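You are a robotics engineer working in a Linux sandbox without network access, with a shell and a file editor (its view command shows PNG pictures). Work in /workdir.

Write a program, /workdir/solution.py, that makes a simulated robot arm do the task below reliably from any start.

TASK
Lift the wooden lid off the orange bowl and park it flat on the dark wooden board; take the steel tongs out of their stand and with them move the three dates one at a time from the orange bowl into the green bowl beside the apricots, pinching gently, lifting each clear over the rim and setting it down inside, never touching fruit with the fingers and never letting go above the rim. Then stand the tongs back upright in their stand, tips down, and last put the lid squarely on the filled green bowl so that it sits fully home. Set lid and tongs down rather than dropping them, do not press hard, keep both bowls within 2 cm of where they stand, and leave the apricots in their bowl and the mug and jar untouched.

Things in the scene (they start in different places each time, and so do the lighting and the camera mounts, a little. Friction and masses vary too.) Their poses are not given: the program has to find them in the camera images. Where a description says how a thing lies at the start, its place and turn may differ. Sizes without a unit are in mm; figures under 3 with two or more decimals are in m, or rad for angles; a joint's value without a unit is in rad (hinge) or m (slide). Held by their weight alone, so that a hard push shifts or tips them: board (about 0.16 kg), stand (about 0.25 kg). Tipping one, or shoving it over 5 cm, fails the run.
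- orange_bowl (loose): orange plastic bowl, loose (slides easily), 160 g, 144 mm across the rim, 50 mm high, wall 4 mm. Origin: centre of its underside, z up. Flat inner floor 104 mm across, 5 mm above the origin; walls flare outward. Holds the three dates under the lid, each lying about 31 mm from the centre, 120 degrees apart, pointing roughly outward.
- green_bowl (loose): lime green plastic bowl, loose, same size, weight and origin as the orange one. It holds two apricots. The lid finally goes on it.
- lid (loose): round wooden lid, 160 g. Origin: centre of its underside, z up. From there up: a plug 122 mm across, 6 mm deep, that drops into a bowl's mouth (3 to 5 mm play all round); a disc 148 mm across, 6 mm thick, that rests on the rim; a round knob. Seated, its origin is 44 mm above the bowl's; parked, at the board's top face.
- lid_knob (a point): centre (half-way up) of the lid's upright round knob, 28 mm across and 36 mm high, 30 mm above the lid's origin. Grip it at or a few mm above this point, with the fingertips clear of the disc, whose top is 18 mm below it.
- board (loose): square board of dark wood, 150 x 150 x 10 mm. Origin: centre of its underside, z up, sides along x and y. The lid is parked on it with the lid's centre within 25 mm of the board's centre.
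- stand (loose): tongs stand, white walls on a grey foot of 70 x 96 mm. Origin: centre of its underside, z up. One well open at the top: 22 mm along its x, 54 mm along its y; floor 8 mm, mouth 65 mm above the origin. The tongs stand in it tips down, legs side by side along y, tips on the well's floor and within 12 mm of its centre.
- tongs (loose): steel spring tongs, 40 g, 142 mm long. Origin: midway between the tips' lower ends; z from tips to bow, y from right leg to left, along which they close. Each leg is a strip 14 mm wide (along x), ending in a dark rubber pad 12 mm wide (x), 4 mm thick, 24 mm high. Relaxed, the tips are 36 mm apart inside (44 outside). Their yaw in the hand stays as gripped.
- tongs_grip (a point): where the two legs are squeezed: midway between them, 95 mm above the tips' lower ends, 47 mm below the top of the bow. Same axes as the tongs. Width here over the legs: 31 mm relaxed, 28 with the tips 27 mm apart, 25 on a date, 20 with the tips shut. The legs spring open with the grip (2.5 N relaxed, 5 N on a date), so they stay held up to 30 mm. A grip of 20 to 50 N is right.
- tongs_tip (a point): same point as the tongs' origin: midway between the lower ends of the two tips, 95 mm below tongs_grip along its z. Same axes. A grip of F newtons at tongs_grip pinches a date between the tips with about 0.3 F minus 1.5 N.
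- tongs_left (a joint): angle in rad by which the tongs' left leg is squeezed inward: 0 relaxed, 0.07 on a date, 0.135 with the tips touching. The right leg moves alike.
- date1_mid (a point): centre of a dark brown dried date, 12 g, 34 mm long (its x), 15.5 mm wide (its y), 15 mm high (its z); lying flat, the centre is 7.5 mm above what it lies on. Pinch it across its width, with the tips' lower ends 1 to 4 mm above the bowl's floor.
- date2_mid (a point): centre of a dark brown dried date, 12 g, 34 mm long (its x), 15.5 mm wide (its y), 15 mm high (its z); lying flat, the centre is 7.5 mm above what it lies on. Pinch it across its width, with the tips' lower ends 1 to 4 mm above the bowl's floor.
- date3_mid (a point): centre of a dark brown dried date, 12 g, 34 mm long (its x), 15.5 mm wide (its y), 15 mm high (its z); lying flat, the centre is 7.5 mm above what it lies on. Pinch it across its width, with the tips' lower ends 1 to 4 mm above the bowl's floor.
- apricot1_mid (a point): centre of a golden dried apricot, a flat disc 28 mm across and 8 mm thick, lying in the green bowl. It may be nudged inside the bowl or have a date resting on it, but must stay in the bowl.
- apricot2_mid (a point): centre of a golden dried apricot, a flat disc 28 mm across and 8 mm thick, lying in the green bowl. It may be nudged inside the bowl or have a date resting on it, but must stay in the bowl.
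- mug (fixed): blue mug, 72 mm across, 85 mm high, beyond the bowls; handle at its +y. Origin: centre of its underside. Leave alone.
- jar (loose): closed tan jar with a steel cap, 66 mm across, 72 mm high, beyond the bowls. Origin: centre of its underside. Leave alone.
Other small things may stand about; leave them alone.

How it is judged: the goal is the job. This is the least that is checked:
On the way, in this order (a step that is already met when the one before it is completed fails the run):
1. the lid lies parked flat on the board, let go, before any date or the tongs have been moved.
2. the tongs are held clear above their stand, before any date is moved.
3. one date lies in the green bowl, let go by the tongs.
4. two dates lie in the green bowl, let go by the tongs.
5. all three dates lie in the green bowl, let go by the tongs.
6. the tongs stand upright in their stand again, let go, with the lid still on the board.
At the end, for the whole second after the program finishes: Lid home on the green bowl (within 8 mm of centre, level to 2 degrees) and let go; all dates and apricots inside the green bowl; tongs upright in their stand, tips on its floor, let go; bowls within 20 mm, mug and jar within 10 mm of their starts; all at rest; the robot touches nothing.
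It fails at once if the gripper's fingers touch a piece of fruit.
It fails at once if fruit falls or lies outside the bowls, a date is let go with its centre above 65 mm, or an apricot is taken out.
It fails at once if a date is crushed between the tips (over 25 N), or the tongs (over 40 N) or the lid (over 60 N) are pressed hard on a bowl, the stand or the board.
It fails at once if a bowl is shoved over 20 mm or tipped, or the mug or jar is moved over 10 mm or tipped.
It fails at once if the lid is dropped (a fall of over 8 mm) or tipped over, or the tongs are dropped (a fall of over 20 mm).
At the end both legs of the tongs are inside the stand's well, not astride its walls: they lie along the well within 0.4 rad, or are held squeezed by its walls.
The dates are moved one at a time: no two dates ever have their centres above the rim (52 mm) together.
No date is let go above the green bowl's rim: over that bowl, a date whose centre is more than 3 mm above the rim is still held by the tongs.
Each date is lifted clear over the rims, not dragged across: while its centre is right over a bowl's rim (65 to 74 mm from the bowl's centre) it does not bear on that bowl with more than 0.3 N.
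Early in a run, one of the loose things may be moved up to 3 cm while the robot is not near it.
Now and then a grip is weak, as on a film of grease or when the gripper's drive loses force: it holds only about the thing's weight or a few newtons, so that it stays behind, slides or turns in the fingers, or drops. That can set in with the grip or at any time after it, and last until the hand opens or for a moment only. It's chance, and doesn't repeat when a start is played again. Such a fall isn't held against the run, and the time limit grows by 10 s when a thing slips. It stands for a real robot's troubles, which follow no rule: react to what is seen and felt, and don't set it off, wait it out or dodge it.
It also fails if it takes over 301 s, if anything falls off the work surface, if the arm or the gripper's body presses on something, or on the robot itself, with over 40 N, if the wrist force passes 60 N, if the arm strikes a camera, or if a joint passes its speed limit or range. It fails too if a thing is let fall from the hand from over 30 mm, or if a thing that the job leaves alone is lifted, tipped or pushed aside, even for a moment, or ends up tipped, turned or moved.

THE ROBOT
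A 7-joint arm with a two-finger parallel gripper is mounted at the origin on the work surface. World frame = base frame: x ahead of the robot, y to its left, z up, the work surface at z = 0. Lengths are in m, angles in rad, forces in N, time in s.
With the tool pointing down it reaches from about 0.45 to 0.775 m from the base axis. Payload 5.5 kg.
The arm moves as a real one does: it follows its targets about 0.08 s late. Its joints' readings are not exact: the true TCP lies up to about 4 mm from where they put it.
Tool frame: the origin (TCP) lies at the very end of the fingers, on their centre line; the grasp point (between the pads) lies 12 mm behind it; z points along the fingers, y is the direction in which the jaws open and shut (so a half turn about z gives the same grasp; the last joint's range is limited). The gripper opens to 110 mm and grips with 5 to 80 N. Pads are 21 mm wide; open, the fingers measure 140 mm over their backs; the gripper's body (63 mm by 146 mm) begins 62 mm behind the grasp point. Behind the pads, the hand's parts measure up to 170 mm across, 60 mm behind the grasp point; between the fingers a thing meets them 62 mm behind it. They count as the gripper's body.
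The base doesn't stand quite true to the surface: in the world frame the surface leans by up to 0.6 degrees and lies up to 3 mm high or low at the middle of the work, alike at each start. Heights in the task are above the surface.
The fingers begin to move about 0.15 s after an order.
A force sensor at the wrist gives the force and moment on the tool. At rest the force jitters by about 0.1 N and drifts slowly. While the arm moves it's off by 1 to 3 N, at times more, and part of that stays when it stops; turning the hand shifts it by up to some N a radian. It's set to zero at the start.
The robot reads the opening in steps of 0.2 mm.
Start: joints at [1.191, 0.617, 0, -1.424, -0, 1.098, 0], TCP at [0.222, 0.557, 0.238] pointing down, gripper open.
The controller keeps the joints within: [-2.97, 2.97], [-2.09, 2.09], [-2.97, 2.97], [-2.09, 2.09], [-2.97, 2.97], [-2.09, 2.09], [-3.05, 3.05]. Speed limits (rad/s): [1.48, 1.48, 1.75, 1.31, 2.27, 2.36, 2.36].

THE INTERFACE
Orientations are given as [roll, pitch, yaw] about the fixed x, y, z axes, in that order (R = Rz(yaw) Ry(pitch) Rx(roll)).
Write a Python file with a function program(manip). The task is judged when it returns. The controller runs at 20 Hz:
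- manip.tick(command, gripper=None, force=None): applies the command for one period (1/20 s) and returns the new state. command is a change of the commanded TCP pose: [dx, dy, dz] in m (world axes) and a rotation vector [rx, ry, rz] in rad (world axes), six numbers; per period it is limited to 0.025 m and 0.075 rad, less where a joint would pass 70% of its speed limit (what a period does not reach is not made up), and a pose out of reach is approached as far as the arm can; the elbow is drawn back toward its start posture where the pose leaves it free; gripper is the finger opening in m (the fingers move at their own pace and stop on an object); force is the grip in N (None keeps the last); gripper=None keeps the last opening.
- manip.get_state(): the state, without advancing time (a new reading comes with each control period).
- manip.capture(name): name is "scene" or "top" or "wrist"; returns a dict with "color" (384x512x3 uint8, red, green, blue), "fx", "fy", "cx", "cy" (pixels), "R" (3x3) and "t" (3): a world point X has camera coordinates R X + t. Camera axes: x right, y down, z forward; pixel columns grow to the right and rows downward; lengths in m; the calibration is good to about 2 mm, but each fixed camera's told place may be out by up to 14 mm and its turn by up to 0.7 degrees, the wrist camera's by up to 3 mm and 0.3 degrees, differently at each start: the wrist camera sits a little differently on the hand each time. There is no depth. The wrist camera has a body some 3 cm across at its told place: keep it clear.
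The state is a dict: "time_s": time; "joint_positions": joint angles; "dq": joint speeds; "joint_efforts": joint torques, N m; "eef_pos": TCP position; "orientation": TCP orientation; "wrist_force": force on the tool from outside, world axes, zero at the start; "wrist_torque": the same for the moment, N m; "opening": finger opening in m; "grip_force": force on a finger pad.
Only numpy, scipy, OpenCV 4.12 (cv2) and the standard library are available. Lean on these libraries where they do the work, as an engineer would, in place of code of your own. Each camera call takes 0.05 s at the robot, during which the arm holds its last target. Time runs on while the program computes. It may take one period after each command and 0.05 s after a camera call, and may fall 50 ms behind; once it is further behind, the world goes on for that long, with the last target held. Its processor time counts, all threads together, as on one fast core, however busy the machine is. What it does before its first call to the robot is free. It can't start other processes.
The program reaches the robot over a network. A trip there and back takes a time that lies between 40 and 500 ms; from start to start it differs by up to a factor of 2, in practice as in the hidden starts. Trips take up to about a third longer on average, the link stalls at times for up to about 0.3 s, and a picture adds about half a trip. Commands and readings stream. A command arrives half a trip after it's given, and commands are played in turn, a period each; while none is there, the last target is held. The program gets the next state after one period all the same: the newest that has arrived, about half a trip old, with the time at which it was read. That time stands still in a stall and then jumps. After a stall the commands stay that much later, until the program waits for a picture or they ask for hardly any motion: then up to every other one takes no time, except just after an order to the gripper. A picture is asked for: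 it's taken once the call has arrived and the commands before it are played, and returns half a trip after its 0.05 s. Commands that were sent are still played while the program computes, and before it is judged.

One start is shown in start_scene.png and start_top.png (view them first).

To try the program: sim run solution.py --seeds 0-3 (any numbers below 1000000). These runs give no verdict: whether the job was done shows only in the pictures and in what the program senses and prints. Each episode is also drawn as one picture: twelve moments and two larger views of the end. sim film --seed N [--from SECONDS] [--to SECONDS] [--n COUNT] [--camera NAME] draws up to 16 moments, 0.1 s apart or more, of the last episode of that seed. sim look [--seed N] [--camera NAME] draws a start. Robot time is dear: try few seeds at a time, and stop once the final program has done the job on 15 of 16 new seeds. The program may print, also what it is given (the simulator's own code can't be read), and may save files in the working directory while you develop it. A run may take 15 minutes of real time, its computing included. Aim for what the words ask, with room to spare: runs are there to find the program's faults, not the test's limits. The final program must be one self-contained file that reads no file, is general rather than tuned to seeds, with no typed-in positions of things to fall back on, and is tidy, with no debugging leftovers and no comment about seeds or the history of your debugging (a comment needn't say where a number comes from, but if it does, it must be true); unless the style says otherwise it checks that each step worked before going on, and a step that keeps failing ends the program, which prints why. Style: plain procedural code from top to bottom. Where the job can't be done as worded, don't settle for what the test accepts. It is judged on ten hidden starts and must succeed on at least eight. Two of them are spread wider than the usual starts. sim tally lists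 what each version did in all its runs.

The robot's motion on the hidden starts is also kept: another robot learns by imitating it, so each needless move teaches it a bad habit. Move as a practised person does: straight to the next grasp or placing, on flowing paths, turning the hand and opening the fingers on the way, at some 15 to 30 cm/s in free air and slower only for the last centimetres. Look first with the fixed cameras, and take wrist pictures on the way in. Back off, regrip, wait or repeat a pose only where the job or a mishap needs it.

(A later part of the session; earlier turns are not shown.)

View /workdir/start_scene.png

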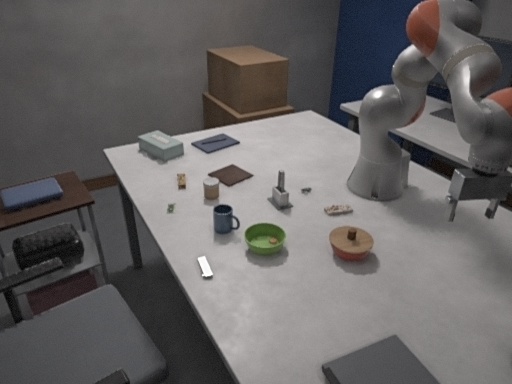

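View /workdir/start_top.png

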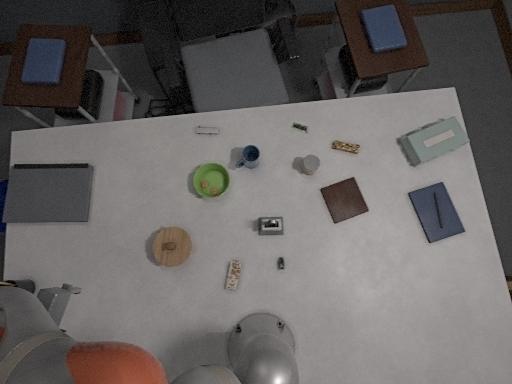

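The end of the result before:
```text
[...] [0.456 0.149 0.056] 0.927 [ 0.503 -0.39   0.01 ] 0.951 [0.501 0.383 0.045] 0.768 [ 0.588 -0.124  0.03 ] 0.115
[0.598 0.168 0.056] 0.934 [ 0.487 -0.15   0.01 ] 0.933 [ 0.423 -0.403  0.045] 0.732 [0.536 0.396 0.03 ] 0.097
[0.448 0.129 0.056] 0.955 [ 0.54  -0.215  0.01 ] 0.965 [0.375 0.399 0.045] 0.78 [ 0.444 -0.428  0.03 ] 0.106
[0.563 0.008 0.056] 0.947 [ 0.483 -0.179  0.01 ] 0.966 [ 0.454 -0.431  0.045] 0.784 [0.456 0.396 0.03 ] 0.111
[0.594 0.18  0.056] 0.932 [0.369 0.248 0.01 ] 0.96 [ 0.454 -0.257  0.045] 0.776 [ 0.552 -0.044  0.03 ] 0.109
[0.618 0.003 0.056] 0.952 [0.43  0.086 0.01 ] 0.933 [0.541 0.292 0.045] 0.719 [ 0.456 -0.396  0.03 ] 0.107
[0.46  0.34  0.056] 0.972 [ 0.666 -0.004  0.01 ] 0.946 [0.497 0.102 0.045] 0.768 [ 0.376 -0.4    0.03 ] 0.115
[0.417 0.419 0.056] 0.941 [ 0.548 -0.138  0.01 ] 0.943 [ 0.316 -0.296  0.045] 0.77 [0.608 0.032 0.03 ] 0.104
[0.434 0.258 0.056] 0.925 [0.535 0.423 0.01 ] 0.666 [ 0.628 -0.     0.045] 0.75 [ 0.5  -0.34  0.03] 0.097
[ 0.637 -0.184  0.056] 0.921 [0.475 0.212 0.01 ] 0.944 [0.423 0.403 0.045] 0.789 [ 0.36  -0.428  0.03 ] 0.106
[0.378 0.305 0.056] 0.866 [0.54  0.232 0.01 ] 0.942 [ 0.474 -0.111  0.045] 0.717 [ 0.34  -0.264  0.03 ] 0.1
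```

```bash
cd /workdir; cat base.py p1.py rec.py > probe1.py; time sim run probe1.py --seeds 2-3; ls d/run*; cat > view.py <<'E'
import sys,pickle,glob,cv2,numpy as np
def load(i): return pickle.load(open(sorted(glob.glob('d/run_*'))[i],'rb'))
def sheet(I,cols,fn='m.png'):
    I=list(I)
    while len(I)%cols: I.append(I[0]*0)
    cv2.imwrite(fn,np.vstack([np.hstack(I[i:i+cols]) for i in range(0,len(I),cols)]))
if __name__=='__main__':
    T,P=load(int(sys.argv[1])); I=[]
    for k,(n,c,s,_) in enumerate(P):
        if len(sys.argv)>2 and str(k) not in sys.argv[2].split(','): continue
        im=c['color'][...,::-1].copy(); cv2.putText(im,'%d t=%.1f'%(k,s['time_s']),(5,15),0,.5,(0,255,255)); I.append(im)
    sheet(I,4)
E
python3 view.py 0
```

View /workdir/m.png

```text
seed 2: stopped at 20.66 s: the force at the wrist passed 60 N (20.66 s, 0.07 s of it while the program computed)
  peaks (forces smoothed over 0.04 s; joint_speed as a share of its limit): {'wrist_N': 60.41, 'joint_speed': 0.26}
  printed:
    {'lid': array([ 0.5701, -0.2035,  0.056 ]), 'lid_s': np.float32(0.9556734), 'board': array([0.67  , 0.1991, 0.01  ]), 'board_s': np.float32(0.960677), 'green': array([ 0.379 , -0.2963,  0.045 ]), 'green_s': np.float32(0.79191834), 'stand': array([0.52 , 0.236, 0.03 ]), 'stand_s': np.float32(0.10567911)}
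    lid 7.6 [-0.2338  0.0809 -0.0117] [ 0.0031  0.0062 -0.0036] [0.     0.0016 0.    ] [-0.6823 -0.3944 -0.1024] [-0.2304  0.7309 -0.1714 -1.4621  0.1396  0.959  -0.0962]
    lidfit [ 0.5636 -0.1998  0.0715]
    lid2 8.5083 [-0.2218  0.0799  0.014 ] [ 0.0034  0.0043 -0.002 ] [0.     0.0016 0.    ] [-0.5071 -0.7991  0.0236] [-0.2576  0.7883 -0.1245 -1.506   0.1172  0.853  -0.0799]
    0.027360000000000002 40.00013709068298 [-0.5855 -0.0683 -0.1699]
    held 10.5667 [0.0014 0.0229 0.0004] [0.0108 0.0417 0.0017] [-0.      0.0016  0.    ] [-0.6112  0.1371  0.2662] [-0.3005  0.8577 -0.0599 -1.509   0.0648  0.7753 -0.0432]
    up 12.2 [ 0.031  -0.0303 -0.0181] [-0.0503  0.0185 -0.0833] [ 0.      0.0014 -0.    ] [-0.5131 -0.5176 -2.3299] [-0.3118  0.6452 -0.0433 -1.4561  0.0302  1.0395 -0.0189]
    board 15.85 [-0.0862  0.0142 -0.1285] [-0.0458 -0.0211 -0.1093] [-0.      0.0014 -0.    ] [-0.5826 -0.158  -1.9021] [ 0.2544  0.8628  0.0837 -1.0673 -0.0679  1.2125  0.036 ]
    board 17.3333 [-0.2507 -0.0682 -0.1443] [-0.0651 -0.0265 -0.1023] [-0.      0.0014 -0.    ] [-0.3464 -0.4406 -2.1068] [ 0.2716  0.9904  0.0481 -1.1251 -0.047   1.0257  0.0257]
seed 3: ran (36.24 s)
  peaks (forces smoothed over 0.04 s; joint_speed as a share of its limit): {'wrist_N': 57.2, 'joint_speed': 0.3}
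  printed:
    {'lid': array([ 0.5743, -0.0433,  0.056 ]), 'lid_s': np.float32(0.95108634), 'board': array([0.5925, 0.1831, 0.01  ]), 'board_s': np.float32(0.9488283), 'green': array([ 0.5214, -0.4347,  0.045 ]), 'green_s': np.float32(0.79694104), 'stand': array([0.448, 0.348, 0.03 ]), 'stand_s': np.float32(0.10310149)}
    lid 6.4667 [-0.208   0.0071 -0.0838] [ 0.0001  0.0124 -0.0034] [-0.      0.0016  0.    ] [ 0.0117 -0.3852  0.0447] [ 0.0326  0.6734 -0.1554 -1.5656  0.1226  0.9106 -0.0893]
    lidfit [ 0.5787 -0.0321  0.072 ]
    lid2 7.4917 [-0.1608  0.0075 -0.1319] [ 0.0011  0.01   -0.0017] [-0.      0.0016  0.    ] [-0.0903 -0.8948 -0.5613] [ 0.0208  0.7551 -0.1102 -1.5704  0.1033  0.8202 -0.0549]
    0.027360000000000002 39.99994397163391 [-0.2011 -0.2666 -0.6927]
    held 9.6 [-0.0161 -0.0379 -0.0092] [-0.0078  0.0357 -0.0105] [-0.      0.0016  0.    ] [-0.1056 -0.2114 -0.4872] [-0.018   0.8274 -0.054  -1.5735  0.0589  0.7407 -0.0228]
    up 11.2833 [ 0.0523 -0.0205  0.002 ] [-0.0388  0.022  -0.0585] [-0.      0.0015  0.    ] [-0.2644 -0.6866 -2.2915] [-0.0278  0.6075 -0.0399 -1.5208  0.0268  1.0124  0.0005]
    board 13.6333 [-0.0683  0.052  -0.0838] [-0.0342 -0.0209 -0.0683] [-0.      0.0015 -0.    ] [ 0.1944 -0.3833 -2.1635] [ 0.2745  0.7085  0.0648 -1.3459 -0.0476  1.0872  0.0311]
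    board 15.1917 [-0.0582 -0.029  -0.0876] [-0.046  -0.0169 -0.0608] [-0.      0.0015 -0.    ] [ 0.036  -0.6479 -1.8422] [ 0.2914  0.8551  0.0372 -1.3984 -0.0362  0.8873  0.0239]
    down 18.2667 [0.6557 0.2177 1.6621] [0.6626 0.224  1.6644] [-0.      0.0026 -0.    ] [-12.3704  -4.5585  55.1888] [ 0.3073  0.9691  0.0119 -1.3919 -0.014   0.7781  0.0093]
    parked 20.75 [0.0813 0.0129 0.0624] [ 0.0001 -0.0018  0.0004] [0.     0.0016 0.    ] [ 0.0283 -0.4797 -0.4617] [ 0.3107  0.7192  0.0065 -1.3537 -0.0049  1.0671  0.0032]
    stand 23.0417 [-0.0164  0.0362  0.0097] [-0.0044  0.007  -0.0006] [-0.      0.0016  0.    ] [ 0.6608 -0.6444 -0.3727] [ 0.6882  0.5675 -0.0241 -1.5004  0.0137  1.0727  0.6614]
    stand 24.025 [-0.1514 -0.1324 -0.0805] [-0.0176  0.0208 -0.0022] [-0.      0.0016  0.    ] [ 0.1811 -0.4185 -0.3314] [ 0.6839  0.6296 -0.0177 -1.5417  0.0115  0.9692  0.663 ]
    stand 24.9917 [0.0424 0.1152 0.079 ] [ 0.0062 -0.0074  0.0013] [-0.      0.0016 -0.    ] [ 0.392   0.0451 -0.3514] [ 0.7249  0.57   -0.0107 -1.6446  0.0059  0.9258  0.7124]
    dates 29.4833 [-0.2161  0.0099 -0.0859] [ 0.0008  0.0085 -0.0012] [-0.      0.0016  0.    ] [ 0.5483 -0.331  -0.3318] [-0.0259  0.6902 -0.0426 -1.5577  0.0348  0.8929 -0.0253]
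    green 33.875 [-0.2054  0.1655 -0.0692] [ 0.0036  0.0056 -0.0036] [0.     0.0016 0.    ] [ 0.0049 -0.572  -0.1822] [-0.6287  0.8845 -0.0896 -1.1922  0.0791  1.0667 -0.0457]
seed 2 drawn, picture: /workdir/pics/film_18_2.png
seed 3 drawn, picture: /workdir/pics/film_18_3.png
2 run
d/run_1799217894121.pkl

real	0m55.831s
user	0m0.049s
sys	0m0.008s
```

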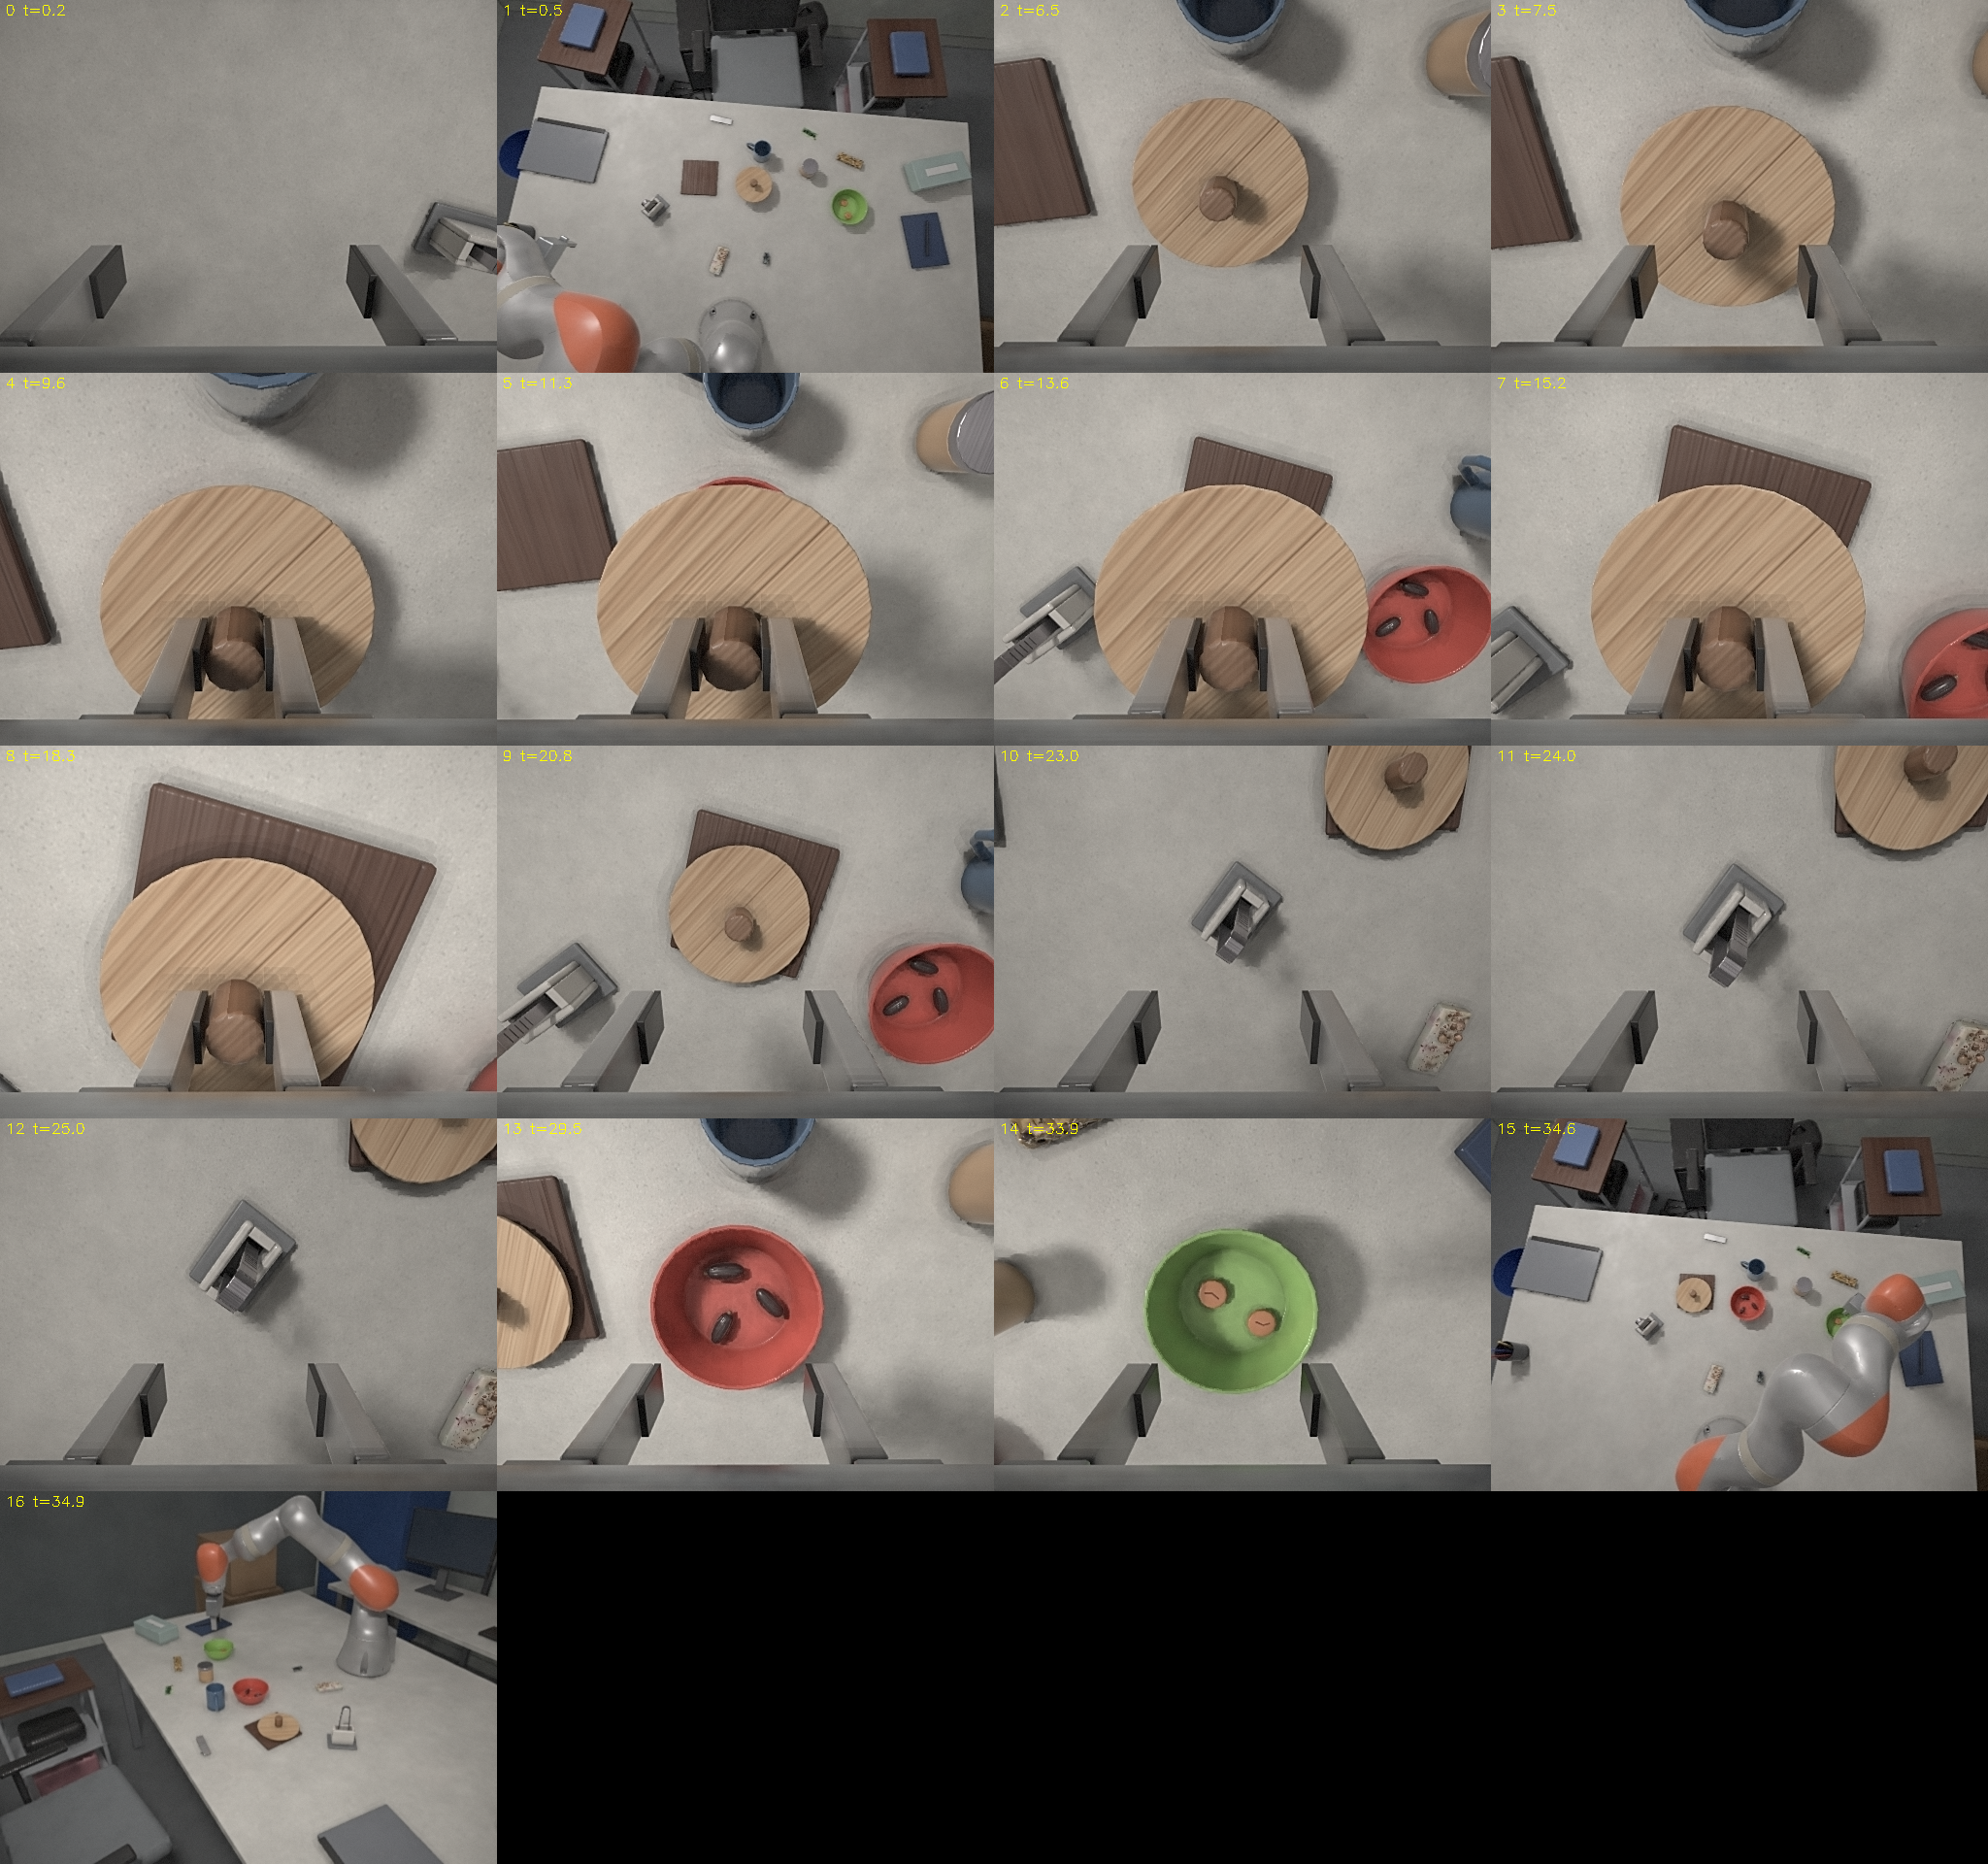

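```bash
cd /workdir; cat > t.py <<'E'
from view import *
np.set_printoptions(precision=4,suppress=True,linewidth=200)
T,P=load(0)
for c,g,f,s in T[P[7][3]+15:P[8][3]+18]: print(round(s['time_s'],3),c[2].round(5),g,s['eef_pos'][2].round(5),s['wrist_force'].round(1),round(s['opening'],4),round(s['grip_force'],1))
for c,g,f,s in T[P[3][3]+15:P[4][3]]: print(round(s['time_s'],3),c[2].round(5),g,s['eef_pos'][2].round(5),s['wrist_force'].round(1),round(s['opening'],4),round(s['grip_force'],1))
Z=lambda k,x,y,w=130:cv2.resize(P[k][1]['color'][y:y+w,x:x+w,::-1],(650,650),interpolation=cv2.INTER_CUBIC)
sheet([Z(11,190,120),Z(12,190,75),Z(9,0,195),Z(13,180,130),Z(2,60,230),Z(14,170,130)],3)
E
python3 t.py
```

View /workdir/m.png

```text
15.992 0.0 None 0.06584 [ 1.5 -1.5 -3.6] 0.0274 40.0
16.067 0.0 None 0.05471 [-1.3 -0.7 -3.5] 0.0274 40.0
16.1 0.0 None 0.05035 [-1.  -0.1 -4.3] 0.0274 40.0
16.158 0.0 None 0.04452 [-0.1 -0.1 -4.7] 0.0274 40.0
16.217 0.0 None 0.04211 [ 0.4 -0.6 -2.9] 0.0274 40.0
16.267 0.0 None 0.0418 [ 0.1 -0.3 -1.7] 0.0274 40.0
16.308 -0.0004 None 0.04183 [ 0.1 -0.4 -1.4] 0.0274 40.0
16.367 -0.0004 None 0.04189 [-0.  -0.5 -1.5] 0.0274 40.0
16.417 -0.0004 None 0.04192 [-0.2 -0.5 -1.5] 0.0274 40.0
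16.467 -0.0004 None 0.04193 [-0.1 -0.5 -1.5] 0.0274 40.0
16.508 -0.0004 None 0.04184 [-0.2 -0.6 -1.3] 0.0274 40.0
16.567 -0.0004 None 0.04146 [ 0.1 -0.5 -1.5] 0.0274 40.0
16.617 -0.0004 None 0.04106 [-0.1 -0.2 -1.7] 0.0274 40.0
16.65 -0.0004 None 0.04079 [-0.3 -0.5 -1.6] 0.0274 40.0
16.717 -0.0004 None 0.04026 [ 0.  -0.8 -1.6] 0.0274 40.0
16.758 -0.0004 None 0.03992 [ 0.  -0.7 -1.9] 0.0274 40.0
16.817 -0.0004 None 0.03946 [-0.2 -0.6 -2.1] 0.0274 40.0
16.867 -0.0004 None 0.03905 [-0.2 -0.2 -2.3] 0.0274 40.0
16.908 -0.0004 None 0.03872 [-0.3  0.  -1.8] 0.0274 40.0
16.967 -0.0004 None 0.03826 [-0.2 -0.1 -1.5] 0.0274 40.0
17.008 -0.0004 None 0.03792 [ 0.  -0.2 -1.6] 0.0274 40.0
17.067 -0.0004 None 0.03745 [ 0.  -0.1 -1.6] 0.0274 40.0
17.108 -0.0004 None 0.03712 [ 0.4 -0.3 -1.4] 0.0274 40.0
17.158 -0.0004 None 0.03672 [ 0.4 -0.1 -2. ] 0.0274 40.0
17.192 -0.0004 None 0.03646 [ 0.5 -0.  -1.7] 0.0274 40.0
17.267 -0.0004 None 0.03585 [ 0.5 -0.5 -2.2] 0.0274 40.0
17.317 -0.0004 None 0.03545 [ 0.3 -0.5 -2. ] 0.0274 40.0
17.358 -0.0004 None 0.03512 [ 0.1 -0.5 -1.6] 0.0274 40.0
17.417 -0.0004 None 0.03465 [-0.1 -0.5 -1.8] 0.0274 40.0
17.458 -0.0004 None 0.03432 [ 0.  -0.4 -1.9] 0.0274 40.0
17.517 -0.0004 None 0.03386 [ 0.1 -0.2 -2.2] 0.0274 40.0
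17.567 -0.0004 None 0.03345 [-0.  -0.2 -1.9] 0.0274 40.0
17.608 -0.0004 None 0.03312 [-0.  -0.2 -1.6] 0.0274 40.0
17.65 -0.0004 None 0.03279 [ 0.3 -0.6 -1.9] 0.0274 40.0
17.717 -0.0004 None 0.03225 [ 0.4 -0.3 -1.4] 0.0274 40.0
17.75 -0.0004 None 0.03199 [ 0.4 -0.5 -1.6] 0.0274 40.0
17.817 -0.0004 None 0.03145 [ 0.2 -0.1 -1.7] 0.0274 40.0
17.85 -0.0004 None 0.03119 [-0.1  0.2 -1.7] 0.0274 40.0
17.917 -0.0004 None 0.03065 [ 0.2 -0.3 -1.2] 0.0274 40.0
17.967 -0.0004 None 0.03042 [-3.5 -1.7 14.7] 0.0274 40.0
18.317 0.0 None 0.03006 [-12.4  -4.7  55.5] 0.0274 40.0
18.342 0.0 None 0.03007 [-12.3  -4.8  55.4] 0.0274 40.0
18.392 0.0 None 0.03006 [-12.3  -5.   55.3] 0.0274 40.0
18.467 0.0 None 0.03007 [-12.4  -4.9  55.3] 0.0274 40.0
18.517 0.0 None 0.03006 [-12.3  -4.8  55.3] 0.0274 40.0
18.558 0.0 None 0.03006 [-12.4  -4.6  55.2] 0.0274 40.0
18.6 0.0 0.07 0.03006 [-12.4  -4.6  55.2] 0.0274 40.0
18.667 0.0 0.07 0.03006 [-12.3  -4.6  55.2] 0.0274 40.0
18.708 0.0 0.07 0.03006 [-12.4  -4.6  55.2] 0.0274 40.0
18.767 0.0 0.07 0.03006 [-12.4  -4.6  55.3] 0.0274 40.0
18.808 0.0 0.07 0.03006 [-12.3  -4.6  55.2] 0.0274 40.0
18.867 0.0 0.07 0.03006 [-12.4  -4.6  55.3] 0.0274 40.0
18.917 0.0 0.07 0.02947 [ 1.9 -0.2 -0.9] 0.0321 0.0
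18.967 0.0 0.07 0.0287 [ 0.1 -0.3 -0.5] 0.0473 0.0
19.0 0.0 0.07 0.02852 [ 0.  -0.6 -0.5] 0.0583 0.0
19.058 0.0 0.07 0.02842 [ 0.2 -0.7 -0.4] 0.0665 0.0
19.108 0.0 0.07 0.02841 [ 0.1 -0.6 -0.4] 0.0688 0.0
19.158 0.0 0.07 0.0284 [ 0.2 -0.6 -0.5] 0.0695 0.0
8.292 -0.0041 None 0.09689 [-0.6 -0.2  1.1] 0.0699 0.0
8.317 -0.00353 None 0.09469 [ 0.1 -1.1  0.6] 0.0699 0.0
8.4 -0.00276 None 0.08699 [-0.5 -2.2  0.3] 0.0699 0.0
8.45 -0.0018 None 0.08237 [ 0.1 -0.9 -0.3] 0.0699 0.0
8.492 -0.00064 None 0.07869 [ 0.3 -1.1 -0.8] 0.0699 0.0
8.55 0.0 0.0 0.07403 [ 0.7 -0.6 -1.1] 0.0699 0.0
8.6 0.0 0.0 0.07069 [ 0.4 -0.4 -0.7] 0.0699 0.0
8.65 0.0 0.0 0.06816 [ 0.4 -0.1 -0.8] 0.0699 0.0
8.7 0.0 0.0 0.06664 [-0.  -0.5 -1.1] 0.0699 0.0
8.75 0.0 0.0 0.06605 [-0.2 -0.3 -1. ] 0.0699 0.0
8.8 0.0 0.0 0.06595 [-0.2 -0.3 -0.4] 0.0699 0.0
8.85 0.0 0.0 0.06597 [-0.2 -0.4 -0.4] 0.0652 0.0
8.9 0.0 0.0 0.06598 [-0.2 -0.4 -0.4] 0.0502 0.0
8.95 0.0 0.0 0.06599 [-0.2 -0.4 -0.3] 0.0312 0.0
9.0 0.0 0.0 0.06598 [ 0.1 -0.5 -1.7] 0.0274 40.0
9.05 0.0 0.0 0.06598 [-0.1 -0.3 -1.1] 0.0274 40.0
9.1 0.0 0.0 0.06598 [-0.1 -0.3 -0.9] 0.0274 40.0
9.15 0.0 0.0 0.06598 [-0.1 -0.4 -0.9] 0.0274 40.0
9.2 0.0 0.0 0.06598 [-0.1 -0.4 -1. ] 0.0274 40.0
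9.242 0.0 0.0 0.06598 [-0.2 -0.3 -0.8] 0.0274 40.0
9.3 0.0 0.0 0.06598 [-0.2 -0.3 -0.7] 0.0274 40.0
```

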